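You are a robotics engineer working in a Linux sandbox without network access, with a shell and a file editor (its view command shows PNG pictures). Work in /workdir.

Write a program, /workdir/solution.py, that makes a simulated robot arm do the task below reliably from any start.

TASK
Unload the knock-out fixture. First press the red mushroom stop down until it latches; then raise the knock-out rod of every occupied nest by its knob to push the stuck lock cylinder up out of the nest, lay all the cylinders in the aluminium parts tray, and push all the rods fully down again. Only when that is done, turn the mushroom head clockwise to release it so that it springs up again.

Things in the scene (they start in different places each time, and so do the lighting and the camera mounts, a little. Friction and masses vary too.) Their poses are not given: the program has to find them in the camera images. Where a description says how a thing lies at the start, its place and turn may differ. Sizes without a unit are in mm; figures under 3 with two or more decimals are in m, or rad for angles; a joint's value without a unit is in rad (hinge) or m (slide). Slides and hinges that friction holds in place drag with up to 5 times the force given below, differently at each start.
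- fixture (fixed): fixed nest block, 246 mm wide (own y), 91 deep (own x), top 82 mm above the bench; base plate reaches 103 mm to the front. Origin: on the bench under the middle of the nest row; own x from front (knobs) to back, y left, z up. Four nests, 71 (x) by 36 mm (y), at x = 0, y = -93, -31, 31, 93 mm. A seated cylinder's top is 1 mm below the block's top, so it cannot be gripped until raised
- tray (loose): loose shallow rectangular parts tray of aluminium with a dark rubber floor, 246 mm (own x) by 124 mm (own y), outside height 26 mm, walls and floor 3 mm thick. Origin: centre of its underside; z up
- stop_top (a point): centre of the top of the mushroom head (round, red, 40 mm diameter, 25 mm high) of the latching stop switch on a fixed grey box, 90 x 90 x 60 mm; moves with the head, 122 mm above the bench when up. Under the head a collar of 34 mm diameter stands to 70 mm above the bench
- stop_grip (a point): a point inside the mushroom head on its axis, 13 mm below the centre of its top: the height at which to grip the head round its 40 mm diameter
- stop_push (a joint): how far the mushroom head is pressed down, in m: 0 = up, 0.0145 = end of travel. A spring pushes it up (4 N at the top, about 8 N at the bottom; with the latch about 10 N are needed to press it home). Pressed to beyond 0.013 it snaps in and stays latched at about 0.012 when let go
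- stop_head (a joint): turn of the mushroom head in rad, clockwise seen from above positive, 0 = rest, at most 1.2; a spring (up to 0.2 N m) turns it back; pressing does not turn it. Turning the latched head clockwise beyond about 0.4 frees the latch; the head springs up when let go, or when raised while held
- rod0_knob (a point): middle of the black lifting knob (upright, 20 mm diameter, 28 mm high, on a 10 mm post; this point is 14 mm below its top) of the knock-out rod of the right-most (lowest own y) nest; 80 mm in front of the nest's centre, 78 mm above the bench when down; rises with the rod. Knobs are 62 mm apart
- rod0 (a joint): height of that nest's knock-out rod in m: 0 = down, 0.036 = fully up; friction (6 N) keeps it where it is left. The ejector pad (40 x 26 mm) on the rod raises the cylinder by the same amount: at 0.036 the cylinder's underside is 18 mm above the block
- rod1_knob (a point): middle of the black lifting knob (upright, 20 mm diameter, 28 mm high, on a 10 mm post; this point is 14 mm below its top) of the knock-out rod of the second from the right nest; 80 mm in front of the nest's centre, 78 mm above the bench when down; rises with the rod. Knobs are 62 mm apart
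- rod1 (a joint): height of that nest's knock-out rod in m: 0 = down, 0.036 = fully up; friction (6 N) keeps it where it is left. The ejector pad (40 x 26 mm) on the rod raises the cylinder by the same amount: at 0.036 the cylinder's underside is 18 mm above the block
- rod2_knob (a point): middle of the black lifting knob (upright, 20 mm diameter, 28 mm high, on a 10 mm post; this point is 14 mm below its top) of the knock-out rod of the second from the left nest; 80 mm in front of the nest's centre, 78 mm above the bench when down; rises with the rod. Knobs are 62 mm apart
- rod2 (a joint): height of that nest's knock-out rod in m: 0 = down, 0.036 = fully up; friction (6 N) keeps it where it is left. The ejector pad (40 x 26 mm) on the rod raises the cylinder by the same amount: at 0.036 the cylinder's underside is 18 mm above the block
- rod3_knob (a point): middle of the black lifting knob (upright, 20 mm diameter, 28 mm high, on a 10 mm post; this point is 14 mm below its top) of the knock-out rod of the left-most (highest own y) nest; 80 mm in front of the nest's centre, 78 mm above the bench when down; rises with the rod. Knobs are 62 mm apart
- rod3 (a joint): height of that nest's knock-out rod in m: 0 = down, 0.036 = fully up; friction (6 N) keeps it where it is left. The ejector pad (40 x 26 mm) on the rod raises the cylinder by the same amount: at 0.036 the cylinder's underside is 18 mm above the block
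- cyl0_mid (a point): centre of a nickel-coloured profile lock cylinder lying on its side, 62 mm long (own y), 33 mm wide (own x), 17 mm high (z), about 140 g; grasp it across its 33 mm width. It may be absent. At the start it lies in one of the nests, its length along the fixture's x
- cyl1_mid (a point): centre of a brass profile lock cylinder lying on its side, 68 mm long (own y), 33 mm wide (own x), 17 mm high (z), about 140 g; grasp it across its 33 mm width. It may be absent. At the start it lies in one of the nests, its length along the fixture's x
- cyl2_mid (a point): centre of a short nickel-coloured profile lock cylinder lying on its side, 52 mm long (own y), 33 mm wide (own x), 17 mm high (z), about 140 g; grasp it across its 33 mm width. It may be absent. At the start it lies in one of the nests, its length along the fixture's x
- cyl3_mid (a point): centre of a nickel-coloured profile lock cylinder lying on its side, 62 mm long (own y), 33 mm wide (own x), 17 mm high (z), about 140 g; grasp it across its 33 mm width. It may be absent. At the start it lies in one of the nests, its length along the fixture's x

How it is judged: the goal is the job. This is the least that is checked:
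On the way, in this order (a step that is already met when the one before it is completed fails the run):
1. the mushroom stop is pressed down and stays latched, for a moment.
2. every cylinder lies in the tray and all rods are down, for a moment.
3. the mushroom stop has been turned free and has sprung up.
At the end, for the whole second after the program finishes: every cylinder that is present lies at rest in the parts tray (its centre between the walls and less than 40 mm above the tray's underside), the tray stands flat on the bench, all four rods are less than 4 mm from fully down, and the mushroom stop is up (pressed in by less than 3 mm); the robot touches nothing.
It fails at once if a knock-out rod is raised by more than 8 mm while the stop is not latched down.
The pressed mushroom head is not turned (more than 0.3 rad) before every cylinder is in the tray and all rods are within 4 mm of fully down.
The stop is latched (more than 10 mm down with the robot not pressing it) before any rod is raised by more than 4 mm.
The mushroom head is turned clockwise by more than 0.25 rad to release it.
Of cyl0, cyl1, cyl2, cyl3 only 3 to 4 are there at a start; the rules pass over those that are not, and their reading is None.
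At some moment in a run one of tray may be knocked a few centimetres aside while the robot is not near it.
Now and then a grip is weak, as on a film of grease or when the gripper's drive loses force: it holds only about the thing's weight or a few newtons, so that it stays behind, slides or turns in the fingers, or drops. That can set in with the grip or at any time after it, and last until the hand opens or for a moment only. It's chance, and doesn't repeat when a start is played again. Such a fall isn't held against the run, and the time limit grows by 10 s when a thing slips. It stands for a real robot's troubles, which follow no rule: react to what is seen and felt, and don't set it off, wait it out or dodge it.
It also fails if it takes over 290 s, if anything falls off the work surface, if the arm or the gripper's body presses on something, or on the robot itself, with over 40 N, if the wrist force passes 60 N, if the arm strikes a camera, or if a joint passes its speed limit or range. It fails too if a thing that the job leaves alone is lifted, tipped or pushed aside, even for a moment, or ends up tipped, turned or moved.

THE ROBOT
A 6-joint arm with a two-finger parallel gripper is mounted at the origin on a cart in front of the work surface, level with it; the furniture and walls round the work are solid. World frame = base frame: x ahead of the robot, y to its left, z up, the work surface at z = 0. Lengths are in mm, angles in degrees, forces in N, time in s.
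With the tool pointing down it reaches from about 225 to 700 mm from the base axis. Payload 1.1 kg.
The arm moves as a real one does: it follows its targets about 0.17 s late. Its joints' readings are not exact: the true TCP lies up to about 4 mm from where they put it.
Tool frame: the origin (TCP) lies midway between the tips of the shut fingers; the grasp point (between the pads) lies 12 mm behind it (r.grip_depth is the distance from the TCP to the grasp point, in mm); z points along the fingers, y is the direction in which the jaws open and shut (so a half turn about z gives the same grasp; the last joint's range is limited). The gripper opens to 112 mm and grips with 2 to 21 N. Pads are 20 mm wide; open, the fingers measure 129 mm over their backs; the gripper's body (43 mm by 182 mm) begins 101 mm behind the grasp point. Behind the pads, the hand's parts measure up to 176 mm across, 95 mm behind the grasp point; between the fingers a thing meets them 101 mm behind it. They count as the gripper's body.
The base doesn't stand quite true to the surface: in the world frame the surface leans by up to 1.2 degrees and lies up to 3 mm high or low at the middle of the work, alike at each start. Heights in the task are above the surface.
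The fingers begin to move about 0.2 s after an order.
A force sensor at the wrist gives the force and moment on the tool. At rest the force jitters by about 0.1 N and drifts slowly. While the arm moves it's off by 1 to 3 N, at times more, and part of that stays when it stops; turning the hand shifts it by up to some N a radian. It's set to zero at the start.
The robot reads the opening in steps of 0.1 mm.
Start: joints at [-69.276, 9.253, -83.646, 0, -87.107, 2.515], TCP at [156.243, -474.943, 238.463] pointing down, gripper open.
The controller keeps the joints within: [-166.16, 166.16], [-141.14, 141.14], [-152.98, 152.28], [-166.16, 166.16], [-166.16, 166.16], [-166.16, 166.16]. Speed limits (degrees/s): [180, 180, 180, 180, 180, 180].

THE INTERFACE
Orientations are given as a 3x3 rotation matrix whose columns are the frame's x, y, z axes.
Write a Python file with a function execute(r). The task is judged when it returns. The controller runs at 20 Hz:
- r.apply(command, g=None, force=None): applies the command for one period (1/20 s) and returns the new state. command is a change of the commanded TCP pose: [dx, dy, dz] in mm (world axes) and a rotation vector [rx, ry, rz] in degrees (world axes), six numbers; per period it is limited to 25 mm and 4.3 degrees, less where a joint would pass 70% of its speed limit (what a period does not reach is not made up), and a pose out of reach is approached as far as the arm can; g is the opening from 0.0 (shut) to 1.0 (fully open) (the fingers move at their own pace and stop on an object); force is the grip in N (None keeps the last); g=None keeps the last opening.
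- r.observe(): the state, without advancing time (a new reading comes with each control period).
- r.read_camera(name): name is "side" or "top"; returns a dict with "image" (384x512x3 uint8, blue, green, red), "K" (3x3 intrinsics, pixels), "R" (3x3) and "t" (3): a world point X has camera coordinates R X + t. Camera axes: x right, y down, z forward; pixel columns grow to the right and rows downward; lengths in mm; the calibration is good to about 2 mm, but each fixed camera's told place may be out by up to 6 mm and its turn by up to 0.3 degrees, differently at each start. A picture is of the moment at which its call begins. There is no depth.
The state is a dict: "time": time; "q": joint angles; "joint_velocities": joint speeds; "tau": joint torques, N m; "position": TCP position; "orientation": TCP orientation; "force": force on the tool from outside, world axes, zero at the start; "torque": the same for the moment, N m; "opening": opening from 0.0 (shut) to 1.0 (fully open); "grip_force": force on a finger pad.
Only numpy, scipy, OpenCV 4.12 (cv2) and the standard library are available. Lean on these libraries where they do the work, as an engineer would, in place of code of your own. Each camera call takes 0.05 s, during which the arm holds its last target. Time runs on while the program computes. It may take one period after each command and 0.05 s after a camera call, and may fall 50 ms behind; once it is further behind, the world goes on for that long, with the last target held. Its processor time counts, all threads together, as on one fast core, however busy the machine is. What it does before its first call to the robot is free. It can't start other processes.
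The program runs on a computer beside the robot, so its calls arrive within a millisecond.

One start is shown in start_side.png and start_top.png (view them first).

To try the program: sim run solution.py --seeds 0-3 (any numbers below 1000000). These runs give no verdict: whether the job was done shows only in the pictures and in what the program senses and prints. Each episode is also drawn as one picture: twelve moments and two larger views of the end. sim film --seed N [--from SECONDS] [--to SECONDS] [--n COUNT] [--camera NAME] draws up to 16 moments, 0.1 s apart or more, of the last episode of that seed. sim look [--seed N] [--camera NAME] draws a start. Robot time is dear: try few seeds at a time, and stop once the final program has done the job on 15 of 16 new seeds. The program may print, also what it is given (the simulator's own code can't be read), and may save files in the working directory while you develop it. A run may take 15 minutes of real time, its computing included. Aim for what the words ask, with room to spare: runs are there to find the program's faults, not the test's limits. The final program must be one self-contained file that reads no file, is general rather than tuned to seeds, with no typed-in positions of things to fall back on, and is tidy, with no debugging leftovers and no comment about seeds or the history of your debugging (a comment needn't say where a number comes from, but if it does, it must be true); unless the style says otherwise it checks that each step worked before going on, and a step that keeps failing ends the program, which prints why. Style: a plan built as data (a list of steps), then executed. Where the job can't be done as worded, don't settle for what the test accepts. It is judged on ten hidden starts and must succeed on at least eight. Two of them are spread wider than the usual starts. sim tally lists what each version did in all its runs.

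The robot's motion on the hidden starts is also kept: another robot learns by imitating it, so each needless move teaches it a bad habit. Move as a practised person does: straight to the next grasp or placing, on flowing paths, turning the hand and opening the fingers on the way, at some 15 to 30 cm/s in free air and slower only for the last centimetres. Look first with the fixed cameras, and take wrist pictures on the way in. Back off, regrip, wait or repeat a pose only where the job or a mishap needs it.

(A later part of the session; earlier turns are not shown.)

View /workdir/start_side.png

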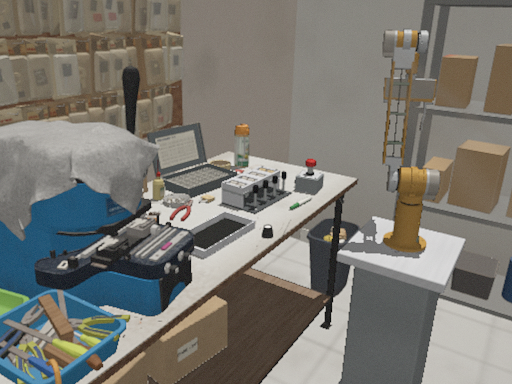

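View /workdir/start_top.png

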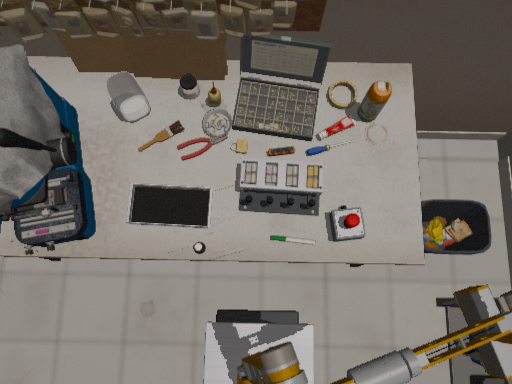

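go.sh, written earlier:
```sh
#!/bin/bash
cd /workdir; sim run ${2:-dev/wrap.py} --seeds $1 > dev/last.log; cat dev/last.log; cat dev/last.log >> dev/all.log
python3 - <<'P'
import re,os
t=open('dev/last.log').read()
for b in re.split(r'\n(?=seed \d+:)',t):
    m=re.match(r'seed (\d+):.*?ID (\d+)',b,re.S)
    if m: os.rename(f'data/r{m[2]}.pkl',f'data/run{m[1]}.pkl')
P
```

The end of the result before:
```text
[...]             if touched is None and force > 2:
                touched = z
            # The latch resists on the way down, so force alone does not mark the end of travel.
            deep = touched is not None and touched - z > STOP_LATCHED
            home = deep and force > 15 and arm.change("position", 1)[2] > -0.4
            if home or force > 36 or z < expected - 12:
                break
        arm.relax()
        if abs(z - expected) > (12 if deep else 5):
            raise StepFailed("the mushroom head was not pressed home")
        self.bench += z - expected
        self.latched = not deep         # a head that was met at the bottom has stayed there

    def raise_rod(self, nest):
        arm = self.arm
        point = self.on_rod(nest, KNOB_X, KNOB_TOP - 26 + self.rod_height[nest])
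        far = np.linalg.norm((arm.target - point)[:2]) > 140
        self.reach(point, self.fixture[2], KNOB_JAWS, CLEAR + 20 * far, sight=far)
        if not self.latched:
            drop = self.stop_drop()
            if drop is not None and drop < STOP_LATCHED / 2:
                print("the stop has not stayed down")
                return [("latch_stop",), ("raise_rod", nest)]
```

```bash
cd /workdir && cat solution.py | sed -n 1,520p
```

```bash
cd /workdir && sed -n '521,$p' solution.py
```

```bash
cd /workdir && cat dev/go.sh dev/wrap.py dev/an.py; sim tally
```

```text
"""Unload the knock-out fixture: latch the stop, eject and tray the cylinders, reset, release.

Units are mm, N, s and rad. Things are located in the top camera's idea of the world; the
gripper's body is located in the same pictures, which tells how to turn that into arm targets.
"""
from collections import deque
from itertools import product

import cv2
import numpy as np
from scipy import ndimage, optimize
from scipy.spatial.transform import Rotation

cv2.setNumThreads(1)

# Robot
DT = 0.05
START_TCP, START_YAW = (156.243, -474.943, 238.463), np.radians(-69.276 - 2.515)
FULL_OPENING, GRIP_FORCE = 112.0, 21.0
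PAD_WIDTH, FINGER_THICKNESS = 20.0, 8.5
BODY_HALF = (21.5, 91.0)                    # gripper body along tool x and y
BODY_BOTTOM, BODY_TOP = 113.0, 185.0        # its distance behind the TCP
# Boxes round the wrist and the forearm, from the TCP: outwards, to the left, up
ARM_BOXES = [((-32, 32), (-28, 85), (285, 345)), ((-28, 28), (-28, 28), (185, 285)),
             ((-250, 0), (12, 58), (295, 370))]
BENCH_LEAN = np.array([0.016, -0.003])      # rise of the bench per mm of the base's x and y
# Error of a sighting of the body, measured against where knobs and the stop were felt to be
SIGHT_BIAS, SIGHT_SCALE = np.array([1.6, 0.7, 0.0]), 0.008
SPEED, ACCEL, TURN_RATE = 280.0, 700.0, 1.2
UP = np.array([0.0, 0.0, 1.0])

# Things
NEST_Y = np.array([-93.0, -31.0, 31.0, 93.0])
BLOCK_HALF, BLOCK_TOP, PLATE_TOP = (45.5, 123.0), 82.0, 6.0
EJECTOR_HALF, EJECTOR_TOP = (20.0, 13.0), 64.0
KNOB_X, KNOB_TOP, KNOB_WIDTH, ROD_STROKE = -80.0, 92.0, 20.0, 36.0
CYLINDER_LENGTH, CYLINDER_WIDTH, CYLINDER_HEIGHT = 68.0, 33.0, 17.0     # of the longest
CYLINDER_HALF = (CYLINDER_LENGTH / 2, CYLINDER_WIDTH / 2)
TRAY_INSIDE, TRAY_FLOOR, TRAY_RIM = (120.0, 59.0), 3.0, 26.0
STOP_TOP, STOP_WIDTH, STOP_STROKE, STOP_LATCHED = 122.0, 40.0, 14.5, 12.0
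STOP_BOX_RADIUS, STOP_BOX_TOP = 60.0, 60.0

# Choices
CLEAR = 148.0                               # TCP height that clears raised knobs and the stop
KNOB_JAWS, CYLINDER_JAWS, LENGTHWISE_JAWS, STOP_JAWS = 46.0, 52.0, 84.0, 68.0
SLOT_PITCH, FIRST_SLOT = 49.0, -85.0        # along the tray
WORK_HALF_WIDTH = 380.0                     # further to either side, tall things may stand close by
RELEASE_TURN = 0.7
ATTEMPTS, TIME_BUDGET = 5, 275.0


class StepFailed(Exception):
    """A step did not have the effect that it should have."""


class Dropped(Exception):
    """The jaws have lost what they carried."""


# ---------------------------------------------------------------- geometry

def place(pose, points):
    """Points of the frame pose = (x, y, yaw) in the outer frame."""
    return np.asarray(points, float) @ turn(pose[2]).T + [pose[0], pose[1], 0.0]


def unplace(pose, points):
    return (np.asarray(points, float) - [pose[0], pose[1], 0.0]) @ turn(pose[2])


def turn(yaw):
    c, s = np.cos(yaw), np.sin(yaw)
    return np.array([[c, -s, 0.0], [s, c, 0.0], [0.0, 0.0, 1.0]])


def tool_axes(yaw):
    return turn(yaw) @ np.diag([1.0, -1.0, -1.0])


def nearest_half_turn(yaw, reference):
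    return reference + (yaw - reference + np.pi / 2) % np.pi - np.pi / 2


def bearing(point):
    return np.arctan2(point[1], point[0])


def at_height(point, z):
    return np.array([point[0], point[1], z])


def grid(xs, ys, z):
    x, y = np.meshgrid(xs, ys, indexing="ij")
    return np.dstack([x, y, np.full(x.shape, float(z))])


def side_reach(half, yaw):
    """How far a turned rectangle reaches from its centre along the world's y."""
    return half[0] * abs(np.sin(yaw)) + half[1] * abs(np.cos(yaw))


def area(half_x, half_y, step=3.0):
    """Points that fill a rectangle."""
    xs, ys = (np.linspace(-half, half, int(2 * half / step) + 2) for half in (half_x, half_y))
    return grid(xs, ys, 0).reshape(-1, 3)


def beyond(points, half):
    """How far points lie outside a centred rectangle; negative inside it."""
    return (abs(points[..., :2]) - half).max(axis=-1)


def outline(half_x, half_y, z, step):
    """Points round a rectangle, and their outward normals."""
    points, normals = [], []
    for sign in (-1, 1):
        for y in np.linspace(-half_y, half_y, int(2 * half_y / step)):
            points.append((sign * half_x, y, z))
            normals.append((sign, 0, 0))
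        for x in np.linspace(-half_x, half_x, int(2 * half_x / step)):
            points.append((x, sign * half_y, z))
            normals.append((0, sign, 0))
    return np.array(points, float), np.array(normals, float)


def ring(radius, count=12):
    a = np.linspace(0, 2 * np.pi, count, endpoint=False)
    return radius * np.c_[np.cos(a), np.sin(a), np.zeros(count)]


def smoothstep(u):
    u = np.clip(u, 0.0, 1.0)
    return u * u * (3 - 2 * u)


# ---------------------------------------------------------------- vision

class View:
    """One picture with its calibration."""

    def __init__(self, shot):
        self.K, self.R, self.t = (np.asarray(shot[k], float) for k in "KRt")
        self.eye = -self.R.T @ self.t
        self.colour = shot["image"].astype(np.float32)
        self.light = np.log(cv2.cvtColor(self.colour, cv2.COLOR_BGR2GRAY) + 8)

    def project(self, points):
        p = (np.asarray(points, float) @ self.R.T + self.t) @ self.K.T
        return p[..., :2] / p[..., 2:]

    def locate(self, pixel, z):
        ray = self.R.T @ np.linalg.solve(self.K, [pixel[0], pixel[1], 1.0])
        return self.eye + ray * (z - self.eye[2]) / ray[2]

    def sample(self, image, points):
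        uv = self.project(points).astype(np.float32)
        values = cv2.remap(image, uv if uv.ndim == 3 else uv[None], None, cv2.INTER_LINEAR,
                           borderMode=cv2.BORDER_REPLICATE)
        return values if uv.ndim == 3 else values[0]

    def mask(self, points):
        """The pixels covered by a convex thing with these points."""
        hull = cv2.convexHull(self.project(points).astype(np.float32))
        return cv2.fillConvexPoly(np.zeros(self.light.shape, np.uint8),
                                  np.round(hull * 16).astype(np.int32), 1, shift=4) > 0

    def lines(self):
        """Negative on thin dark lines and dots, positive on bright ones."""
        return cv2.GaussianBlur(self.light, (0, 0), 0.7) - cv2.GaussianBlur(self.light, (0, 0), 2)

    def redness(self):
        b, g, r = cv2.split(self.colour)
        return (r - np.maximum(g, b)) / (r + 20)

    def warmth(self):
        """Log of red over blue, which shadows hardly change."""
        b, _, r = cv2.split(cv2.GaussianBlur(self.colour, (0, 0), 1))
        return np.log((r + 3) / (b + 3))


def correlate(image, kernel):
    return cv2.matchTemplate(image.astype(np.float32), kernel.astype(np.float32), cv2.TM_CCORR)


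def contrast(bright, dark):
    return bright / bright.sum() - dark / dark.sum()


def search(xs, ys, yaws, half, score_map):
    """The best (score, pose) for each yaw, best first; score_map gets a template's own x and y."""
    offsets = np.arange(-half, half + 1) * (xs[1] - xs[0])
    patch = grid(offsets, offsets, 0)
    found = []
    for yaw in yaws:
        own = patch @ turn(yaw)
        scores = score_map(own[..., 0], own[..., 1])
        i, j = np.unravel_index(scores.argmax(), scores.shape)
        found.append((scores[i, j], (xs[i + half], ys[j + half], yaw)))
    return sorted(found, reverse=True)


def refine(score, pose):
    """The nearby pose with the highest score, and that score."""
    scale = np.array([1.0, 1.0, 100.0])
    start = np.asarray(pose) * scale
    fit = optimize.minimize(lambda p: -score(p / scale), start, method="Nelder-Mead", options={
        "initial_simplex": np.vstack([start, start + 2 * np.eye(3)]), "xatol": 0.1, "fatol": 1e-3})
    return fit.x / scale, -fit.fun


def find_fixture(view):
    """Pose of the fixture, from the nests' outlines, the screws, the dark plate and the knobs."""
    xs, ys = np.arange(120.0, 900, 3), np.arange(-600.0, 600, 3)
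    lines = view.lines()
    flat_light = view.sample(view.light, grid(xs, ys, BLOCK_TOP))
    flat_lines = np.clip(view.sample(lines, grid(xs, ys, BLOCK_TOP)), -0.1, 0.1)

    def score_map(x, y):
        off_nest = np.abs(y[..., None] - NEST_Y).min(-1)
        block = (abs(x) < 44) & (abs(y) < 121)
        plate = (abs(x - KNOB_X) < 21) & (abs(y) < 105)
        edge = np.exp(-np.maximum(abs(x) - 34.5, off_nest - 17.5) ** 2 / 12) * block
        return (correlate(flat_lines, contrast(block, edge))
                * np.clip(correlate(flat_light, contrast(block, plate)), 0, 0.5))

    nests = np.vstack([outline(34.5, 17.5, BLOCK_TOP, 3)[0] + [0, y, 0] for y in NEST_Y])
    screws = [(x, y, BLOCK_TOP) for x in (-32.3, 32.3) for y in (-116.5, 116.5)]
    bolts = [(-90, y, 6) for y in (-105, 105)]
    knobs = np.vstack([ring(6) + [KNOB_X, y, KNOB_TOP - 8] for y in NEST_Y])

    def score(pose):
        nest, screw, bolt, knob = (view.sample(lines, place(pose, points)).mean()
                                   for points in (nests, screws, bolts, knobs))
        return -nest - 0.2 * screw + 0.1 * bolt - 0.3 * knob

    # The row is periodic, so each rough pose is also tried half and whole nests along.
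    rough = search(xs, ys, np.radians(np.arange(-90, 91, 3)), 48, score_map)[:4]
    starts = [(*place(pose, [0, dy, 0])[:2], pose[2])
              for _, pose in rough for dy in np.arange(-124, 125, 3.1)]
    starts = sorted(starts, key=score, reverse=True)[:6]
    pose, quality = max((refine(score, start) for start in starts), key=lambda fit: fit[1])
    if quality < 0.05:
        raise StepFailed("the fixture is not to be seen")
    return pose


def cylinder_evidence(view, fixture, nest):
    """Darkness of the cam slot that crosses the middle of a cylinder; an empty nest has none."""
    along, across = np.arange(-10.0, 10.1, 0.5), NEST_Y[nest] + np.arange(-12.0, 13)
    patch = view.sample(view.light, place(fixture, grid(along, across, BLOCK_TOP - 2)))
    profile = np.median(patch, axis=1)
    dip = np.minimum(profile[:-28], profile[28:]) - profile[14:-14]
    return ndimage.gaussian_filter1d(dip, 2).max()


def find_occupied(view, fixture):
    evidence = [cylinder_evidence(view, fixture, nest) for nest in range(len(NEST_Y))]
    weakest = int(np.argmin(evidence))
    return [nest for nest, value in enumerate(evidence) if nest != weakest or value > 0.055]


def find_stop(view):
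    """Middle of the mushroom head: the red patch that best fits the head's outline."""
    count, labels, stats, centres = cv2.connectedComponentsWithStats(
        (view.redness() > 0.3).astype(np.uint8))
    best, best_fit = None, 0.52
    for label in range(1, count):
        if stats[label, cv2.CC_STAT_AREA] < 40:
            continue
        middle = view.locate(centres[label], STOP_TOP - 11)
        rims = np.vstack([middle + ring(STOP_WIDTH / 2 - 1, 24) + dz * UP for dz in (-8, 8)])
        shape, patch = view.mask(rims), labels == label
        fit = (patch & shape).sum() / (patch | shape).sum()
        if fit > best_fit and 225 < np.hypot(*middle[:2]) < 800:
            best, best_fit = middle, fit
    if best is None:
        raise StepFailed("the mushroom stop is not to be seen")
    return best


TRAY_EDGE, TRAY_NORMAL = outline(*TRAY_INSIDE, TRAY_FLOOR, 6)


def tray_score(view, darkness, pose):
    """How sharply the dark floor ends where the walls of a tray at this pose would be."""
    edge = TRAY_EDGE.copy()
    wall_hides_floor = TRAY_NORMAL @ unplace(pose, view.eye) > (TRAY_NORMAL * edge).sum(1)
    edge[wall_hides_floor, 2] = TRAY_RIM
    inside, outside = (view.sample(darkness, place(pose, edge + d * TRAY_NORMAL)) for d in (-4, 2))
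    return np.maximum(inside - outside, 0).mean()


def fit_tray(view, darkness, rough):
    """The best tray pose round a rough one, and its score."""
    def score(pose):
        return tray_score(view, darkness, pose)

    starts = [(*place(rough, [dx, dy, 0])[:2], rough[2] + dyaw)
              for dx in (-8, -4, 0, 4, 8) for dy in (-8, -4, 0, 4, 8) for dyaw in (-0.03, 0, 0.03)]
    return refine(score, max(starts, key=score))


def floor_darkness(view, level):
    """1 where the picture is as dark as the tray's floor, 0 where it is much brighter."""
    return np.clip((level + 0.8 - view.light) / 0.65, 0, 1)


def tray_template(x, y):
    outside = beyond(np.dstack([x, y]), TRAY_INSIDE)
    return contrast(outside < -4, (outside > 0) & (outside < 10))


def find_tray(view):
    """Pose of the empty tray and the brightness of its floor."""
    xs, ys = np.arange(100.0, 940, 4), np.arange(-700.0, 700, 4)
    flat = -view.sample(view.light, grid(xs, ys, TRAY_RIM / 2))
    _, rough = search(xs, ys, np.radians(np.arange(-90, 90, 4)), 37,
                      lambda x, y: correlate(flat, tray_template(x, y)))[0]
    floor = place(rough, grid(np.arange(-100, 101, 5), np.arange(-40, 41, 5), TRAY_FLOOR))
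    level = float(np.median(view.sample(view.light, floor)))
    pose, quality = fit_tray(view, floor_darkness(view, level), rough)
    if quality < 0.3:
        raise StepFailed("the tray is not to be seen")
    return pose, level


def track_tray(view, pose, level):
    """The tray's pose now, though partly hidden; unchanged unless another fits clearly better."""
    darkness = floor_darkness(view, level)
    offsets = np.arange(-240.0, 241, 6)
    xs, ys = pose[0] + offsets, pose[1] + offsets
    flat = view.sample(darkness, grid(xs, ys, TRAY_RIM / 2))
    _, rough = search(xs, ys, pose[2] + np.radians(np.arange(-32, 33, 4)), 25,
                      lambda x, y: correlate(flat, tray_template(x, y)))[0]
    moved, quality = fit_tray(view, darkness, rough)
    return moved if quality > max(0.25, 1.2 * tray_score(view, darkness, pose)) else pose


def cross_marks(flat):
    """Strength of a cylinder's dark cross at each place; its length runs along axis 0."""
    def both(values, shift, axis, combine=np.minimum):
        return combine(np.roll(values, shift, axis), np.roll(values, -shift, axis))

    def dip(axis, length, gap):
        line = ndimage.uniform_filter1d(flat, length, axis=1 - axis)
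        return both(line, gap, axis) - line

    slot = both(dip(0, 6, 4), 4, 1)
    groove = both(both(dip(1, 8, 3), 7, 0), 2, 1, np.maximum)
    return np.sqrt(np.prod([np.clip(ndimage.maximum_filter(mark, 3), 0, 0.15)
                            for mark in (slot, groove)], axis=0))


def find_cylinders(view, likeness, near):
    """(Score, pose at bench level) of cylinder shapes in a map of like pixels, best first."""
    offsets = np.arange(-320.0, 321, 2)
    patch = grid(offsets, offsets, CYLINDER_HEIGHT)
    found = []
    for yaw in np.radians(np.arange(0, 180, 6)):
        plane = place((*near[:2], yaw), patch)
        flat = view.sample(likeness, plane)
        inside, around = (ndimage.uniform_filter(flat, size) for size in ((27, 15), (41, 27)))
        scores = (inside - 0.5 * around) * (0.2 + cross_marks(view.sample(view.light, plane)) / 0.12)
        peaks = (scores == ndimage.maximum_filter(scores, 15)) & (scores > 0.2)
        found += [(scores[i, j], (*plane[i, j, :2], yaw)) for i, j in np.argwhere(peaks)]
    distinct = []
    for score, pose in sorted(found, reverse=True):
        if all(np.linalg.norm(np.subtract(pose, other)[:2]) > 36 for _, other in distinct):
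            distinct.append((score, pose))
    return distinct


def hand_offset(view, state):
    """Where the gripper's body is seen less where the arm reports it; None if it is unclear."""
    axes = np.asarray(state["orientation"])
    top = state["position"] - BODY_TOP * axes[:, 2]
    reach, (half_x, half_y) = 22, BODY_HALF
    plane = grid(np.arange(-55 - reach, 56 + reach), np.arange(-100 - reach, 101 + reach), 0)
    flat = view.sample(view.colour, top + plane @ axes.T)
    orange = np.clip((flat[..., 2] - flat[..., 0]) / (flat[..., 2] + flat[..., 0] + 20), 0, 0.6)
    slope = np.gradient(cv2.GaussianBlur(np.log(flat + 15), (0, 0), 1), axis=0)
    edges = np.tanh(np.linalg.norm(slope, axis=2) / 0.25)

    def line(distance):
        return np.exp(-distance ** 2 / 1.5)

    inner = plane[reach:-reach, reach:-reach]
    x, y = inner[..., 0], inner[..., 1]
    arm_axes = turn(np.radians(state["q"][0]))
    arm = np.any([view.mask(state["position"] + np.array(list(product(*box))) @ arm_axes.T)
                  for box in ARM_BOXES], axis=0)
    visible = view.sample(arm.astype(np.float32), top + inner @ axes.T) < 0.5
    eye = axes.T @ (view.eye - top)
    depth = BODY_TOP - BODY_BOTTOM
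    lower = eye[:2] * depth / (depth - eye[2])      # parallax of the body's lower edge
    sides = visible * (line(abs(x) - half_x) * (abs(y) < half_y)
                       + line(x - np.sign(eye[0]) * half_x - lower[0]) * (abs(y - lower[1]) < 80))
    caps, beside = (visible * (abs(x) < half_x) * line((abs(y) - half_y + inset) / 1.5)
                    for inset in (2.5, 8.5))
    if min(caps.sum(), beside.sum()) < 70:
        return None
    scores = correlate(edges, sides / sides.sum()) + 2 * correlate(orange, contrast(caps, beside))
    scores = cv2.resize(scores, None, fx=4, fy=4, interpolation=cv2.INTER_CUBIC)
    peak = (np.array(np.unravel_index(scores.argmax(), scores.shape)) + 0.5) / 4 - 0.5 - reach
    bias = SIGHT_BIAS + SIGHT_SCALE * (top - view.eye)
    return at_height(axes[:, :2] @ peak - bias, 0) if scores.max() > 0.8 else None


def head_height(view, stop):
    """Apparent height of the mushroom head in a view from the side; None if it is hidden."""
    sideways = np.cross(UP, stop - view.eye)
    sideways /= np.linalg.norm(sideways)
    u, v = np.meshgrid(np.arange(-60.0, 61), np.arange(-60.0, 61))
    plane = stop + u[..., None] * sideways + v[..., None] * UP
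    red = np.clip(view.sample(view.redness(), plane) / 0.35, 0, 1)
    size = np.hypot(u, v)[33:-33, 33:-33] / (STOP_WIDTH / 2 + 1)
    scores = correlate(red, contrast(size < 1, (size > 1) & (size < 1.25)))
    return scores.max(axis=1).argmax() if scores.max() > 0.55 else None


# ---------------------------------------------------------------- motion

def rounded_path(points, radii):
    """Points about 1 mm apart along a polyline whose corners are rounded."""
    def towards(start, end, distance):
        return start + (end - start) * min(1.0, distance / max(np.linalg.norm(end - start), 1e-6))

    pieces = [points[:1]]
    u = np.linspace(0, 1, 40)[:, None]
    for i, radius in enumerate(radii, 1):
        corner, after = points[i], points[i + 1]
        room = np.linalg.norm(after - corner) * (1.0 if i == len(radii) else 0.6)
        entry, leave = towards(corner, pieces[-1][-1], radius), towards(corner, after, min(radius, room))
        pieces.append((1 - u) ** 2 * entry + 2 * u * (1 - u) * corner + u ** 2 * leave)
    path = np.vstack(pieces + [points[-1:]])
    run = np.r_[0, np.cumsum(np.linalg.norm(np.diff(path, axis=0), axis=1))]
    even = np.linspace(0, run[-1], max(int(run[-1]), 3) + 1)
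    return np.column_stack([np.interp(even, run, axis) for axis in path.T])


def timed_poses(path, yaw0, yaw1, end_speed):
    """(x, y, z, yaw) for each period: the hand turns while it crosses, and slows for the end."""
    step = np.maximum(np.linalg.norm(np.diff(path, axis=0), axis=1), 1e-6)
    run = np.r_[0, np.cumsum(step)]
    across = np.r_[0, np.cumsum(np.linalg.norm(np.diff(path[:, :2], axis=0), axis=1))]
    progress = across / across[-1] if across[-1] > 15 else run / run[-1]
    yaw = yaw0 + (yaw1 - yaw0) * (0.5 * progress + 0.5 * smoothstep(progress))
    bend = np.linalg.norm(np.gradient(np.gradient(path, run, axis=0), run, axis=0), axis=1)
    speed = np.minimum.reduce([np.full(len(run), SPEED),
                               np.sqrt(ACCEL / np.maximum(bend, 1e-6)),
                               TURN_RATE / np.maximum(abs(np.gradient(yaw, run)), 1e-6),
                               np.sqrt(end_speed ** 2 + 0.8 * ACCEL * (run[-1] - run))])
    speed[0] = 0
    for i in range(1, len(run)):
        speed[i] = min(speed[i], np.sqrt(speed[i - 1] ** 2 + 2 * ACCEL * step[i - 1]))
    for i in range(len(run) - 2, -1, -1):
        speed[i] = min(speed[i], np.sqrt(speed[i + 1] ** 2 + 2 * ACCEL * step[i]))
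    time = np.r_[0, np.cumsum(2 * step / (speed[1:] + speed[:-1]))]
    ticks = np.linspace(0, time[-1], int(np.ceil(time[-1] / DT)) + 1)[1:]
    return np.column_stack([np.interp(ticks, time, values) for values in (*path.T, yaw)])


class Arm:
    """The arm with its tool pointing down; at yaw 0 the jaws close along the world's y."""

    def __init__(self, robot):
        self.robot = robot
        self.jaws = FULL_OPENING
        self.rod_drag = 25.0
        self.target, self.yaw = np.array(START_TCP), START_YAW
        self.axes = tool_axes(self.yaw)
        self.state = robot.observe()
        self.recent = deque([self.state], maxlen=10)

    @property
    def position(self):
        return np.array(self.state["position"])

    @property
    def opening(self):
        return self.state["opening"] * FULL_OPENING

    def mean(self, key, periods):
        return np.mean([state[key] for state in list(self.recent)[-periods:]], axis=0)

    def change(self, key, periods):
        return self.state[key] - self.recent[max(-len(self.recent), -1 - periods)][key]

    def tick(self, target=None, yaw=None):
        target = self.target if target is None else np.array(target, float)
        self.yaw = self.yaw if yaw is None else yaw
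        axes = tool_axes(self.yaw)
        spin = Rotation.from_matrix(axes @ self.axes.T).as_rotvec(degrees=True)
        self.state = self.robot.apply(np.r_[target - self.target, spin],
                                      self.jaws / FULL_OPENING, GRIP_FORCE)
        self.target, self.axes = target, axes
        self.recent.append(self.state)

    def travel(self, points, radii=(), yaw=None, end_speed=0.0, look=None, watch=None):
        """Follow a rounded path. Returns False if the hand meets something on the way.

        look = (distance, function): that far from the end the function is asked for a
        correction (x, y, z, yaw), which is blended in. watch is called at each period.
        """
        path = rounded_path(np.array([self.target, *points], float), radii)
        poses = timed_poses(path, self.yaw, self.yaw if yaw is None else yaw, end_speed)
        for i in range(len(poses)):
            self.tick(poses[i, :3], poses[i, 3])
            if watch:
                watch()
            jolt = self.change("force", 4)
            if i > 6 and (jolt[2] > 7 or np.linalg.norm(jolt) > 12):
                return False
            if look and np.linalg.norm(poses[-1, :3] - poses[i, :3]) < look[0]:
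                left = len(poses) - i - 1
                share = smoothstep(np.arange(1, left + 1) / max(0.6 * left, 1))
                poses[i + 1:] += share[:, None] * look[1]()
                look = None
        return True
```

```text
    def wait(self, periods):
        for _ in range(periods):
            self.tick()

    def brake(self):
        """Come to rest smoothly from a move that was broken off."""
        for share in (0.75, 0.5, 0.25):
            self.tick(self.target + share * self.change("position", 1) * [1, 1, 0])

    def push(self, speed, zero, yaw=None):
        """One period of vertical motion that yields to side forces. Returns the vertical force."""
        force = self.state["force"] - zero
        self.tick(self.target + at_height(np.clip(0.16 * force, -2, 2), speed * DT), yaw)
        return (self.state["force"] - zero)[2]

    def touch_down(self, lowest, watch=lambda: None):
        """Go on down slowly until something is touched or the given height is reached."""
        zero = self.mean("force", 4)
        while self.target[2] > lowest and self.push(-35, zero) < 2.5:
            watch()

    def slide_rod(self, distance, zero, holding=lambda: True):
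        """Move a rod up (or down, if negative) by about this distance, until its end stop is felt.

        Returns whether the stop was reached, and how far the rod was felt to go.
        """
        sign, start, loads, moved = np.sign(distance), self.position[2], [], 0.0
        left, speed, load, drag = abs(distance), 0.0, 0.0, self.rod_drag
        while holding() and left > -12 and load < 44:
            load = -sign * self.push(sign * np.clip(6 * (left - 0.25 * speed), 24, 80), zero)
            left = abs(distance) - sign * (self.position[2] - start)
            speed = sign * self.change("position", 1)[2] / DT
            if left < 6 and load > drag + 5 and speed < 20:
                self.rod_drag = drag
                return True, moved
            if load > 5 and speed > 12:
                loads.append(load)
                drag, moved = np.median(loads), moved + speed * DT
        # A rod that drags with nearly all the grip can give shows its stop only by overrun.
        return sign > 0 and drag > 25 and moved > abs(distance) + 6, moved

    def relax(self):
        """Take the load off the springy arm by bringing its target to where it really is."""
        start, end = self.target, self.position
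        count = int(np.linalg.norm(end - start) / 9) + 1
        for i in range(count):
            self.tick(start + (end - start) * (i + 1) / count)

    def close(self):
        """Shut the jaws and return their opening once they have stopped."""
        self.jaws = 0.0
        for i in range(40):
            self.tick()
            if i > 5 and abs(self.change("opening", 2)) * FULL_OPENING < 0.5:
                break
        return self.opening

    def open(self, width, fully=False):
        """Open the jaws; unless told otherwise, return as soon as they are free."""
        enough = width - 2 if fully else min(self.opening + 2, width - 1)
        self.jaws = width
        for _ in range(30):
            self.tick()
            if self.opening >= enough:
                break


# ---------------------------------------------------------------- the job

class Job:
    """What is known of the scene, and the steps that act on it.

    A step raises StepFailed to be tried again, and may return further steps to be done first.
    """

    def __init__(self, robot):
        self.robot = robot
        self.arm = Arm(robot)
        self.first_top, self.first_side = self.picture("top"), self.picture("side")
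        self.fixture = find_fixture(self.first_top)
        self.occupied = find_occupied(self.first_top, self.fixture)
        self.stop = find_stop(self.first_top)
        self.tray, self.floor_level = find_tray(self.first_top)
        if unplace(self.tray, at_height(self.fixture, 0) / 2)[0] > 0:
            self.tray[2] += np.pi       # so that its x points away from the robot and the fixture
        warmth = self.first_top.warmth()
        # Cylinders still on the fixture, by nest, each known by its colour
        self.waiting = {nest: np.median(self.first_top.sample(warmth, place(
            self.fixture, area(20, 10) + [0, NEST_Y[nest], BLOCK_TOP]))) for nest in self.occupied}
        self.strays = []                # (colour, last known place) of cylinders that got away
        self.hemmed_in = []             # strays that have to wait until the rods are down
        self.laid = []                  # poses of cylinders in the tray's frame
        self.sightings = []             # (place, offset) of the hand in the top camera
        self.bench = 0.0                # height of the bench under the fixture, as felt
        self.latched = False
        self.rod_height = np.zeros(len(NEST_Y))
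        self.felt_y = NEST_Y.copy()     # where the knobs were felt along the row

    # -- looking and aiming

    def picture(self, camera):
        return View(self.robot.read_camera(camera))

    def sight_hand(self):
        """Take a top picture and note where it shows the hand."""
        state = self.robot.observe()
        view = self.picture("top")
        offset = hand_offset(view, state)
        if offset is not None:
            self.sightings.append((np.array(state["position"]), offset))
        return view

    def aim(self, point):
        """The arm's coordinates for a point given as seen from above and in height over the bench."""
        point = np.array(point, float)
        point[2] += self.bench + BENCH_LEAN @ (point[:2] - self.fixture[:2])
        if not self.sightings:
            return point
        places, offsets = np.array(self.sightings).transpose(1, 0, 2)
        weights = (np.linalg.norm((places - point)[:, :2], axis=1) + 40) ** -3.0
        return point - np.average(offsets, axis=0, weights=weights)

    def on_rod(self, nest, x, z):
        return place(self.fixture, [x, self.felt_y[nest], z])

    def stop_drop(self):
        """How far the mushroom head is seen to be down; None if the side camera cannot tell."""
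        up, now = (head_height(view, self.stop) for view in (self.first_side, self.picture("side")))
        return None if up is None or now is None else up - now

    def in_tray(self, pose):
        return beyond(unplace(self.tray, at_height(pose, 0)), TRAY_INSIDE) < -8

    def heights(self, points):
        """Height of the fixture, the tray or the stop at each of these places."""
        own = unplace(self.fixture, points)
        wall = beyond(unplace(self.tray, points), TRAY_INSIDE)
        from_stop = np.linalg.norm((points - self.stop)[:, :2], axis=1)
        solids = [(beyond(own - [KNOB_X + 6, 0, 0], (29, BLOCK_HALF[1])) < 0, PLATE_TOP),
                  (beyond(own, BLOCK_HALF) < 0, BLOCK_TOP),
                  (wall < 0, TRAY_FLOOR), (abs(wall - 1.5) < 3, TRAY_RIM),
                  (from_stop < STOP_BOX_RADIUS, STOP_BOX_TOP),
                  (from_stop < STOP_WIDTH / 2, STOP_TOP - STOP_LATCHED)]
        for nest, rise in enumerate(self.rod_height):
            near = own - [0, NEST_Y[nest], 0]
            solids += [(beyond(near, EJECTOR_HALF) < 0, EJECTOR_TOP + rise),
                       (np.hypot(near[:, 0] - KNOB_X, near[:, 1]) < KNOB_WIDTH / 2, KNOB_TOP + rise)]
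            if nest in self.waiting:
                solids.append((beyond(near, CYLINDER_HALF) < 0, EJECTOR_TOP + CYLINDER_HEIGHT + rise))
        return np.max([inside * top for inside, top in solids], axis=0)

    def body_limit(self, pose):
        """Lowest height of the TCP at which the gripper's body clears everything."""
        body = area(BODY_HALF[0] + 6, BODY_HALF[1] + 6, 8)
        return self.heights(place(pose, body)).max() - (BODY_BOTTOM - 12)

    def free_slot(self, twist):
        """Pose in the tray for the next cylinder, held with the hand turned by twist from it.

        They go side by side from the near end; one lies lengthways where the gripper's body
        would otherwise reach out past the tray's outer side.
        """
        room = area(CYLINDER_LENGTH / 2 + 3, SLOT_PITCH - CYLINDER_WIDTH / 2 - 0.5, 6)
        outer_side = abs(self.tray[1]) + side_reach(TRAY_INSIDE, self.tray[2])

        def hand(slot):
            return (*place(self.tray, [slot[0], 0, 0])[:2], self.tray[2] + slot[2] + twist)

        def drawbacks(slot):
            crowding = sum((beyond(unplace(pose, place(slot, room)), CYLINDER_HALF) < 0).sum()
                           for pose in self.laid)
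            _, y, yaw = hand(slot)
            overhangs = abs(y) + side_reach(BODY_HALF, yaw) > max(outer_side + 10, WORK_HALF_WIDTH)
            return crowding, overhangs, slot[2] == 0, slot[0]

        slots = sorted(((x, 0.0, yaw) for yaw, end in ((np.pi / 2, -FIRST_SLOT), (0.0, 78))
                        for x in FIRST_SLOT + 7 * np.arange(25) if abs(x) <= end), key=drawbacks)
        return next((slot for slot in slots if self.body_limit(hand(slot)) < TRAY_FLOOR), slots[0])

    def stop_yaw(self, preferred, sweep=0.0):
        """The yaw nearest the preferred one at which the body, turning clockwise by sweep, keeps
        within the work's width or else over the stop's own box."""
        room = max(WORK_HALF_WIDTH - abs(self.stop[1]), STOP_BOX_RADIUS - 4)
        yaws = bearing(self.stop) + np.arange(sweep - 2.6, 2.6, 0.02)     # within the last joint's range
        fits = [yaw for yaw in yaws
                if side_reach(BODY_HALF, yaw - np.linspace(0, sweep, 8)).max() <= room]
        return min(fits, key=lambda yaw: abs(yaw - preferred))

    # -- moves shared by the steps

    def reach(self, point, yaw, jaws, clear=CLEAR, end_speed=0.0, sight=False):
        """Go up, over and straight down to a point, setting the jaws once they are free."""
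        arm, goal, start = self.arm, self.aim(point), self.arm.target
        cruise = goal[2] + clear - point[2]

        def correction():
            self.sight_hand()
            return np.r_[self.aim(point) - goal, 0]

        def set_jaws():
            if np.linalg.norm(arm.target - start) > 24 or start[2] > cruise - 10:
                arm.jaws = jaws

        points, radii = [at_height(goal, cruise), goal], [clear - CLEAR + 22]
        if np.linalg.norm((goal - start)[:2]) < 7 and abs(arm.opening - jaws) < 4:
            points, radii = [goal], []
        elif start[2] < cruise - 5:
            points.insert(0, at_height(start, cruise))
            radii.insert(0, max(22, 0.5 * (cruise - start[2])))
        look = (cruise - goal[2] - 5, correction) if sight else None
        if not arm.travel(points, radii, yaw, end_speed, look, set_jaws):
            arm.relax()
            arm.travel([arm.target + 25 * UP])
            self.sight_hand()
            raise StepFailed("the hand met something on its way")

    def carry(self, colour):
        """Lay the cylinder that is in the hand in the tray. Returns False if it stayed behind."""
        arm = self.arm
        width, start_yaw, picked_at = arm.opening, arm.yaw, arm.position
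        last_held = picked_at
        self.tray = track_tray(self.picture("top"), self.tray, self.floor_level)
        twist = np.pi / 2 if width > CYLINDER_WIDTH + 10 else 0.0      # held by its ends?
        slot = self.free_slot(twist)

        def pose():
            """Target just above the slot."""
            point = self.aim(place(self.tray, at_height(slot, TRAY_FLOOR + 7)))
            yaw = self.tray[2] + slot[2] + twist
            return np.r_[point, nearest_half_turn(yaw, np.clip(
                start_yaw, bearing(point) - 1.0, bearing(point) + 1.0))]

        def correction():
            view = self.picture("top") if self.laid else self.sight_hand()
            self.tray = track_tray(view, self.tray, self.floor_level)
            change = pose() - goal
            return np.r_[change[:3], nearest_half_turn(change[3], 0)]

        def watch():
            nonlocal last_held
            if arm.opening > width - 3:
                last_held = arm.position
            elif arm.opening < CYLINDER_HEIGHT / 2:
                raise Dropped

        try:
            for clear in (CLEAR, CLEAR + 35):
                goal, cruise = pose(), self.aim(at_height(arm.target, clear))[2]
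                points = [at_height(arm.target, cruise), at_height(goal, cruise - 8), goal[:3]]
                if arm.travel(points, [30, 75], goal[3], 35, (110, correction), watch):
                    arm.touch_down(goal[2] - 25, watch)
                arm.relax()
                above_floor = arm.position[2] - self.aim(place(self.tray, at_height(slot, TRAY_FLOOR)))[2]
                if above_floor < 7:
                    break
                # Stopped early: on other cylinders, or else by something that calls for another go.
                before = self.tray
                self.tray = track_tray(self.picture("top"), self.tray, self.floor_level)
                if self.tray is before and above_floor < CYLINDER_LENGTH / 2:
                    break
        except Dropped:
            arm.brake()
            print(f"a cylinder slipped out of the fingers at {last_held.round()}")
            moved = last_held - picked_at
            if np.linalg.norm(moved[:2]) < 8 and moved[2] < 26:
                return False
            self.strays.append((colour, last_held))
            return True
        arm.open(arm.opening + 8)
        if above_floor < 7:
            self.laid.append(slot)
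        else:
            print("a cylinder came to rest above the tray's floor")
            self.strays.append((colour, arm.position))
        return True

    def look_for(self, colour, near):
        """Move the arm out of the way and find a stray cylinder: its pose and the height it lies at."""
        arm, away = self.arm, np.sign(bearing(self.fixture) - bearing(self.tray))
        best, pose = 0.0, None
        for side in (away, -away):
            angle = np.clip(bearing(near) + 0.65 * side, -1.0, 1.0)
            aside = 420 * turn(angle)[:, 0] + (CLEAR + 40) * UP
            arm.travel([at_height(arm.target, aside[2]), aside], [40],
                       nearest_half_turn(self.fixture[2], arm.yaw))
            arm.wait(2)
            view = self.picture("top")
            self.tray = track_tray(view, self.tray, self.floor_level)
            for score, found in find_cylinders(view, self.stray_pixels(view, colour), near):
                # A clear one outside the tray comes first: those inside may have slid and look new.
                score += score > 0.4 and not self.in_tray(found)
                if score > best:
                    best, pose = score, found
            if best > 0.4:
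                break
        if pose is None:
            raise StepFailed("the cylinder that got away is not to be seen")
        return self.resting_pose(view, pose)

    def stray_pixels(self, view, colour):
        """How much each pixel looks like a cylinder of this colour that is not accounted for."""
        def like(picture):
            spread = 0.02 + 0.16 * abs(colour)
            bright = picture.light > self.floor_level + 0.35
            return np.exp(-((picture.warmth() - colour) / spread) ** 2) * bright

        def cover(pose, half, z):
            return view.mask(place(pose, outline(*half, z, 10)[0]))

        likeness = like(view) - like(self.first_top) * ~cover(self.fixture, BLOCK_HALF, BLOCK_TOP)
        floor = np.logical_and(*(cover(self.tray, np.subtract(TRAY_INSIDE, 3), z)
                                 for z in (TRAY_FLOOR, TRAY_RIM)))
        likeness[floor] = 1 - floor_darkness(view, self.floor_level)[floor]
        orange = (view.warmth() > 1.1) & (self.first_top.warmth() < 0.8)
        known = ndimage.distance_transform_edt(~ndimage.binary_opening(orange)) < 16      # the arm
        for nest in self.waiting:
            z = EJECTOR_TOP + CYLINDER_HEIGHT + self.rod_height[nest]
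            known |= cover((*self.on_rod(nest, 0, 0)[:2], self.fixture[2]), (36, 19), z)
        for x, y, yaw in self.laid:
            known |= cover((*place(self.tray, [x, y, 0])[:2], self.tray[2] + yaw), (35, 18), CYLINDER_HEIGHT)
        return (np.maximum(likeness, 0) * ~known).astype(np.float32)

    def resting_pose(self, view, flat_pose):
        """Pose and height of a cylinder that would be at flat_pose if it lay on the bench."""
        pixel = view.project(at_height(flat_pose, CYLINDER_HEIGHT))
        for level in (EJECTOR_TOP + ROD_STROKE, BLOCK_TOP, 0.0):
            pose = (*view.locate(pixel, level + CYLINDER_HEIGHT - 3)[:2], flat_pose[2])
            support = np.percentile(self.heights(place(pose, area(26, 10))), 60)
            if support >= level:
                return pose, support if level or support < TRAY_RIM else 0.0

    def best_grasp(self, pose, support):
        """(Lowest height of the TCP, hand pose, jaws) of the grasp with most room round a stray."""
        options = []
        across = [((shift, 0, 0), 0.0, CYLINDER_WIDTH, jaws)
                  for jaws in (CYLINDER_JAWS, CYLINDER_JAWS - 10) for shift in (0, -9, 9, -18, 18)]
        along = [((0, shift, 0), np.pi / 2, CYLINDER_LENGTH - 8, jaws)
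                 for jaws in (LENGTHWISE_JAWS, LENGTHWISE_JAWS - 7) for shift in (0, -7, 7)]
        for shift, twist, width, jaws in across[:5] + along[:3] + across[5:] + along[3:]:
            hand = (*place(pose, shift)[:2], nearest_half_turn(pose[2] + twist, self.fixture[2]))
            sweep = (jaws - width) / 4 + FINGER_THICKNESS / 2
            fingers = np.vstack([area(PAD_WIDTH / 2, sweep) + [0, side * (width / 2 + sweep), 0]
                                 for side in (-1, 1)])
            lowest = max(support, self.heights(place(hand, fingers)).max(), self.body_limit(hand))
            options.append((lowest, hand, jaws))
        return min(options, key=lambda option: option[0])

    # -- steps

    def latch_stop(self):
        arm = self.arm
        yaw = self.stop_yaw(bearing(self.stop))     # across the arm, the body is best seen
        self.reach(at_height(self.stop, STOP_TOP + 6), yaw, 0, CLEAR + 50, 40, sight=True)
        zero, touched = arm.mean("force", 3), None
        expected = self.aim(at_height(self.stop, STOP_TOP - STOP_STROKE))[2]
        while True:
            force, z = arm.push(-35, zero), arm.position[2]
            if touched is None and force > 2:
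                touched = z
            # The latch resists on the way down, so force alone does not mark the end of travel.
            deep = touched is not None and touched - z > STOP_LATCHED
            home = deep and force > 15 and arm.change("position", 1)[2] > -0.4
            if home or force > 36 or z < expected - 12:
                break
        arm.relax()
        if abs(z - expected) > (12 if deep else 5):
            raise StepFailed("the mushroom head was not pressed home")
        self.bench += z - expected
        self.latched = not deep         # a head that was met at the bottom has stayed there

    def raise_rod(self, nest):
        arm = self.arm
        point = self.on_rod(nest, KNOB_X, KNOB_TOP - 26 + self.rod_height[nest])
        far = np.linalg.norm((arm.target - point)[:2]) > 140
        self.reach(point, self.fixture[2], KNOB_JAWS, CLEAR + 20 * far, sight=far)
        if not self.latched:
            drop = self.stop_drop()
            if drop is not None and drop < STOP_LATCHED / 2:
                print("the stop has not stayed down")
                return [("latch_stop",), ("raise_rod", nest)]
            self.latched = True
        zero = arm.mean("force", 3)
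        width = arm.close()
        self.sight_hand()
        if abs(width - KNOB_WIDTH) > 3:
            # The post is under the knob; above the knob there is nothing.
            self.rod_height[nest] = np.clip(self.rod_height[nest] + (18 if 5 < width < 13 else -18),
                                            0, ROD_STROKE - 2)
            arm.open(KNOB_JAWS, fully=True)
            raise StepFailed(f"the jaws closed to {width:.0f} mm, not on the knob")
        self.felt_y[nest] += ((arm.position - self.aim(point)) @ turn(self.fixture[2]))[1]
        topped, moved = arm.slide_rod(max(ROD_STROKE - self.rod_height[nest], 2), zero,
                                      lambda: arm.opening > KNOB_WIDTH - 4)
        arm.relax()
        if not topped:
            arm.open(KNOB_JAWS, fully=True)
            self.rod_height[nest] = min(self.rod_height[nest] + moved, ROD_STROKE - 4)
            raise StepFailed("the knob slipped before the rod was fully up")
        self.rod_height[nest] = ROD_STROKE
        arm.jaws = KNOB_JAWS
        arm.wait(3)                     # so that the next move begins as the fingers let go

    def unload(self, nest):
        arm = self.arm
        point = self.on_rod(nest, 0, EJECTOR_TOP + ROD_STROKE - 1)
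        try:
            self.reach(point, self.fixture[2], CYLINDER_JAWS)
            gripped = abs(arm.close() - (CYLINDER_WIDTH - 1)) < 3.5
        except StepFailed:
            gripped = False
        colour = self.waiting.pop(nest)
        if not gripped:
            print(f"no cylinder lies square on ejector {nest}")
            arm.open(CYLINDER_JAWS)
            self.strays.append((colour, point))
            self.rod_height[nest] = ROD_STROKE - 4      # perhaps it is not quite up
        elif not self.carry(colour):
            self.waiting[nest] = colour
            arm.open(CYLINDER_JAWS, fully=True)
            raise StepFailed("the cylinder stayed behind")
        return [("fetch_stray",)]

    def fetch_stray(self):
        """Bring a cylinder that got away, if any did, to the tray."""
        if not self.strays:
            return None
        arm, (colour, near) = self.arm, self.strays[-1]
        again = [("fetch_stray",)]
        pose, support = self.look_for(colour, near)
        self.strays[-1] = (colour, at_height(pose, support))
        if self.in_tray(pose):
            self.strays.pop()
            self.laid.append((*unplace(self.tray, at_height(pose, 0))[:2], pose[2] - self.tray[2]))
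            return again
        own = unplace(self.fixture, at_height(pose, 0))
        nest = int(np.argmin(abs(NEST_Y - own[1])))
        square = abs(nearest_half_turn(pose[2] - self.fixture[2], 0)) < 0.15
        if support and square and abs(own[0]) < 12 and abs(own[1] - NEST_Y[nest]) < 4:
            self.waiting[nest] = self.strays.pop()[0]
            steps = [("unload", nest)]
            if self.rod_height[nest] < ROD_STROKE:
                steps.insert(0, ("raise_rod", nest))
            if self.rod_height[nest] == 0:
                steps += [("lower_rod", nest), ("fetch_hemmed_in",)]
            return steps
        lowest, hand, jaws = self.best_grasp(pose, support)
        if lowest > support + 4 and self.rod_height.any():
            self.hemmed_in.append(self.strays.pop())
            return again
        self.reach(at_height(hand, lowest + 8), hand[2], jaws, end_speed=35)
        arm.touch_down(self.aim(at_height(hand, support))[2])
        arm.relax()
        if arm.close() < CYLINDER_HEIGHT - 3:
            arm.open(jaws)
            raise StepFailed("the jaws closed on nothing")
        stray = self.strays.pop()
        if not self.carry(colour):
            self.strays.append(stray)
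            raise StepFailed("the cylinder stayed behind")
        return again

    def fetch_hemmed_in(self):
        self.strays, self.hemmed_in = self.strays + self.hemmed_in, []
        return [("fetch_stray",)]

    def lower_rod(self, nest):
        arm = self.arm
        self.reach(self.on_rod(nest, KNOB_X, KNOB_TOP + ROD_STROKE + 2), self.fixture[2], 0, end_speed=60)
        bottom = self.aim(self.on_rod(nest, KNOB_X, KNOB_TOP))[2]
        home, _ = arm.slide_rod(bottom - arm.position[2], arm.mean("force", 3))
        above = arm.position[2] - bottom
        arm.relax()
        if not home or above > 3.5:
            arm.travel([at_height(arm.target, CLEAR)])
            self.sight_hand()
            raise StepFailed(f"the push ended {above:.0f} mm above the rod's lowest place")
        self.rod_height[nest] = 0.0

    def release_stop(self):
        arm = self.arm
        grip_height = STOP_TOP - STOP_LATCHED - 13 - self.robot.grip_depth
        self.reach(at_height(self.stop, grip_height), self.stop_yaw(arm.yaw, RELEASE_TURN), STOP_JAWS)
        zero, zero_twist = arm.mean("force", 3), arm.mean("torque", 3)[2]
        sprang = False
        if abs(arm.close() - STOP_WIDTH) < 4:
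            for yaw in arm.yaw - RELEASE_TURN * smoothstep(np.linspace(0, 1, 17)[1:]):
                arm.push(0, zero, yaw)
                if abs(arm.state["torque"][2] - zero_twist) > 0.6:      # far more than the spring
                    for _ in range(5):
                        arm.push(0, zero, arm.yaw + 0.05)
                    break
            sprang = (arm.mean("force", 3) - zero)[2] > 2.5
        if sprang:
            arm.travel([arm.target + STOP_LATCHED * UP])
        arm.open(STOP_JAWS)
        arm.travel([at_height(arm.target, CLEAR + 15)])
        arm.wait(2)
        drop = self.stop_drop()
        if not (sprang if drop is None else drop < STOP_LATCHED / 2):
            self.sight_hand()
            raise StepFailed("the mushroom head has not sprung up")


def make_plan(job):
    """Raise the rods along the row towards the tray, unload from there, and come back along it."""
    from_tray = sorted(job.occupied,
                       key=lambda nest: np.linalg.norm(job.on_rod(nest, 0, 0)[:2] - job.tray[:2]))
    return ([("latch_stop",)]
            + [("raise_rod", nest) for nest in reversed(from_tray)]
            + [("unload", nest) for nest in from_tray]
            + [("lower_rod", nest) for nest in from_tray]
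            + [("fetch_hemmed_in",), ("release_stop",)])


def run_step(job, name, *arguments):
    """Do a step, trying again if it fails. Returns the steps it asks for."""
    label = " ".join([name, *map(str, arguments)])
    for attempt in range(1, ATTEMPTS + 1):
        try:
            return getattr(job, name)(*arguments) or []
        except StepFailed as reason:
            print(f"{label}, attempt {attempt}: {reason}")
    raise StepFailed(f"{label} failed {ATTEMPTS} times")


def execute(r):
    try:
        job = Job(r)
        plan = make_plan(job)
        while plan:
            if r.observe()["time"] > TIME_BUDGET:
                raise StepFailed(f"out of time before {plan[0][0]}")
            plan = run_step(job, *plan[0]) + plan[1:]
        print(f"done: {len(job.laid)} cylinders in the tray, rods down, stop released")
    except StepFailed as reason:
        print(f"stopped: {reason}")
```

```text
#!/bin/bash
cd /workdir; sim run ${2:-dev/wrap.py} --seeds $1 > dev/last.log; cat dev/last.log; cat dev/last.log >> dev/all.log
python3 - <<'P'
import re,os
t=open('dev/last.log').read()
for b in re.split(r'\n(?=seed \d+:)',t):
    m=re.match(r'seed (\d+):.*?ID (\d+)',b,re.S)
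    if m: os.rename(f'data/r{m[2]}.pkl',f'data/run{m[1]}.pkl')
P
import sys,pickle,traceback,numpy as np
sys.path.insert(0,'/workdir')
import solution
class Rec:
    def __init__(s,r): s.r=r; s.grip_depth=r.grip_depth; s.log=[]; s.pics=[]; s.job=None
    def where(s):
        f=sys._getframe(2); n=[]
        while f:
            if f.f_code.co_filename.endswith('solution.py'):
                n.append(f.f_code.co_name)
                if isinstance(f.f_locals.get('self'),solution.Job): s.job=f.f_locals['self']
            f=f.f_back
        return '/'.join(x for x in n[::-1] if x not in('execute','run_step','tick'))
    def apply(s,c,g=None,force=None):
        st=s.r.apply(c,g,force); w=s.where(); t=getattr(getattr(s.job,'arm',None),'target',None)
        s.log.append(dict(st,c=np.array(c),g=g,tag=w,cmd=None if t is None else t+c[:3])); return st
    def observe(s): return s.r.observe()
    def read_camera(s,n):
        st=s.r.observe(); p=s.r.read_camera(n); s.pics.append((n,p,st,s.where())); return p
def execute(r):
    R=Rec(r)
    try: solution.execute(R)
    except Exception: print(traceback.format_exc())
    for n in('top','side'): R.read_camera(n)
    n='%06d'%(int(abs(R.pics[0][1]['t'][0])*1e4)%1000000); j=R.job
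    pickle.dump(dict(log=R.log,pics=R.pics,job={k:v for k,v in vars(j).items() if isinstance(v,(list,np.ndarray,float))}),open(f'/workdir/data/r{n}.pkl','wb'))
    print('sight',[tuple(np.r_[a[:2].round(),b[:2].round(1)].tolist()) for a,b in j.sightings]); print('bench',round(j.bench,1),end=' '); print('ID',n)
import sys,pickle,itertools,numpy as np,cv2
sys.path.insert(0,'/workdir')
from solution import *
np.set_printoptions(precision=1,suppress=True,linewidth=220)
tiles=[]
for s in sys.argv[1:]:
    d=pickle.load(open(f'/workdir/data/run{s}.pkl','rb')); L=d['log']; j=d['job']
    G=[(k,list(g)) for k,g in itertools.groupby(L,lambda l:l['tag'])]
    rods=[g[-1]['position'][2]-g[0]['position'][2] for k,g in G if k=='raise_rod/slide_rod/push']
    lean=lambda p:j['bench']+BENCH_LEAN@(p[:2]-j['fixture'][:2])
    down=[g[-1]['position'][2]-92-lean(g[-1]['position']) for k,g in G if k=='lower_rod/slide_rod/push']
    lay=[g[-1]['position'][2]-3-lean(g[-1]['position']) for k,g in G if k.endswith('carry/relax')]
    jolt=max(np.linalg.norm(g[i]['force']-g[i-4]['force']) for k,g in G if k.endswith('travel') for i in range(7,len(g)))
    weak=[round(l['time'],1) for a,l in zip(L,L[1:]) if l['g']==0 and l['opening']>.1 and abs(l['opening']-a['opening'])<.003 and l['grip_force']<15 and a['grip_force']>1]
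    e=None
    for (k,g),(k2,g2) in zip(G,G[1:]):
        if k=='release_stop/close' and k2=='release_stop/push':
            t=g[0]['cmd']; A=np.array([x['orientation'][:2,1] for x in(g[-1],g2[-1])]); b=[x['orientation'][:2,1]@(x['position']-t)[:2] for x in(g[-1],g2[-1])]; e=np.linalg.solve(A,b)
    tz=max(abs(l['torque'][2]) for l in L); qv=max(abs(l['joint_velocities']).max() for l in L); q6=max(abs(l['q'][5]) for l in L)
    sync=max(np.linalg.norm(g[3]['position']-g[3]['cmd']) for k,g in G if k.endswith('/close'))
    print(s,'tz %.2f qv %d q6 %d sync %.1f'%(tz,qv,q6,sync),'rise',np.array(rods),'down',np.array(down),'lay',np.array(lay),'dy',j['felt_y']-NEST_Y,'stop',j['stop'][:2],'err',e,'jolt %.1f'%jolt,'weak',weak[:1],len(weak))
    T,S=View(d['pics'][-2][1]),View(d['pics'][-1][1]); row=[]
    for V,im,p,w,h in((T,d['pics'][-2][1]['image'],j['tray'],52,52),(T,d['pics'][-2][1]['image'],j['fixture'],52,52),(S,d['pics'][-1][1]['image'],j['fixture'],35,35),(S,d['pics'][-1][1]['image'],j['stop'],20,20)):
        row.append(cv2.resize(cv2.getRectSubPix(im,(2*w,2*h),tuple(V.project(at_height(p,80 if w==20 else 30)))),(240,240),interpolation=cv2.INTER_CUBIC))
    row=np.hstack(row); cv2.putText(row,s,(3,20),0,.7,(0,255,0),2); tiles.append(row)
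if len(tiles)%2: tiles.append(tiles[0]*0)
cv2.imwrite('/workdir/pics/z.png',np.vstack([np.hstack(tiles[i:i+2]) for i in range(0,len(tiles),2)]))
version 1, dev/cap.py: 4 runs, on seeds 0-3; peak wrist force 0 N, highest fall 0 mm, largest shift of a thing to be left alone 0 mm
version 2, dev/cap.py: 24 runs, on seeds 0-23; peak wrist force 0 N, highest fall 0 mm, largest shift of a thing to be left alone 0 mm
version 3, dev/e1.py: 1 runs, on seeds 0; peak wrist force 22 N, highest fall 0 mm, largest shift of a thing to be left alone 0 mm
version 4, dev/wrap.py: 6 runs, on seeds 0-5; peak wrist force 44 N, highest fall 536 mm, largest shift of a thing to be left alone 923 mm
version 5, dev/dropdata.py: 4 runs, on seeds 3-4,6,20; peak wrist force 31 N, highest fall 100 mm, largest shift of a thing to be left alone 4 mm
version 6, dev/wrap.py: 12 runs, on seeds 7-14,18,27-28; peak wrist force 30 N, highest fall 1 mm, largest shift of a thing to be left alone 0 mm
version 7, dev/xtest.py: 4 runs, on seeds 15-18; peak wrist force 8 N, highest fall 0 mm, largest shift of a thing to be left alone 0 mm
version 8, dev/inject.py: 8 runs, on seeds 19-25; peak wrist force 31 N, highest fall 106 mm, largest shift of a thing to be left alone 0 mm
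version 9, dev/inject2.py: 6 runs, on seeds 26-31; peak wrist force 29 N, highest fall 99 mm, largest shift of a thing to be left alone 0 mm
The program as it stands hasn't run.
```

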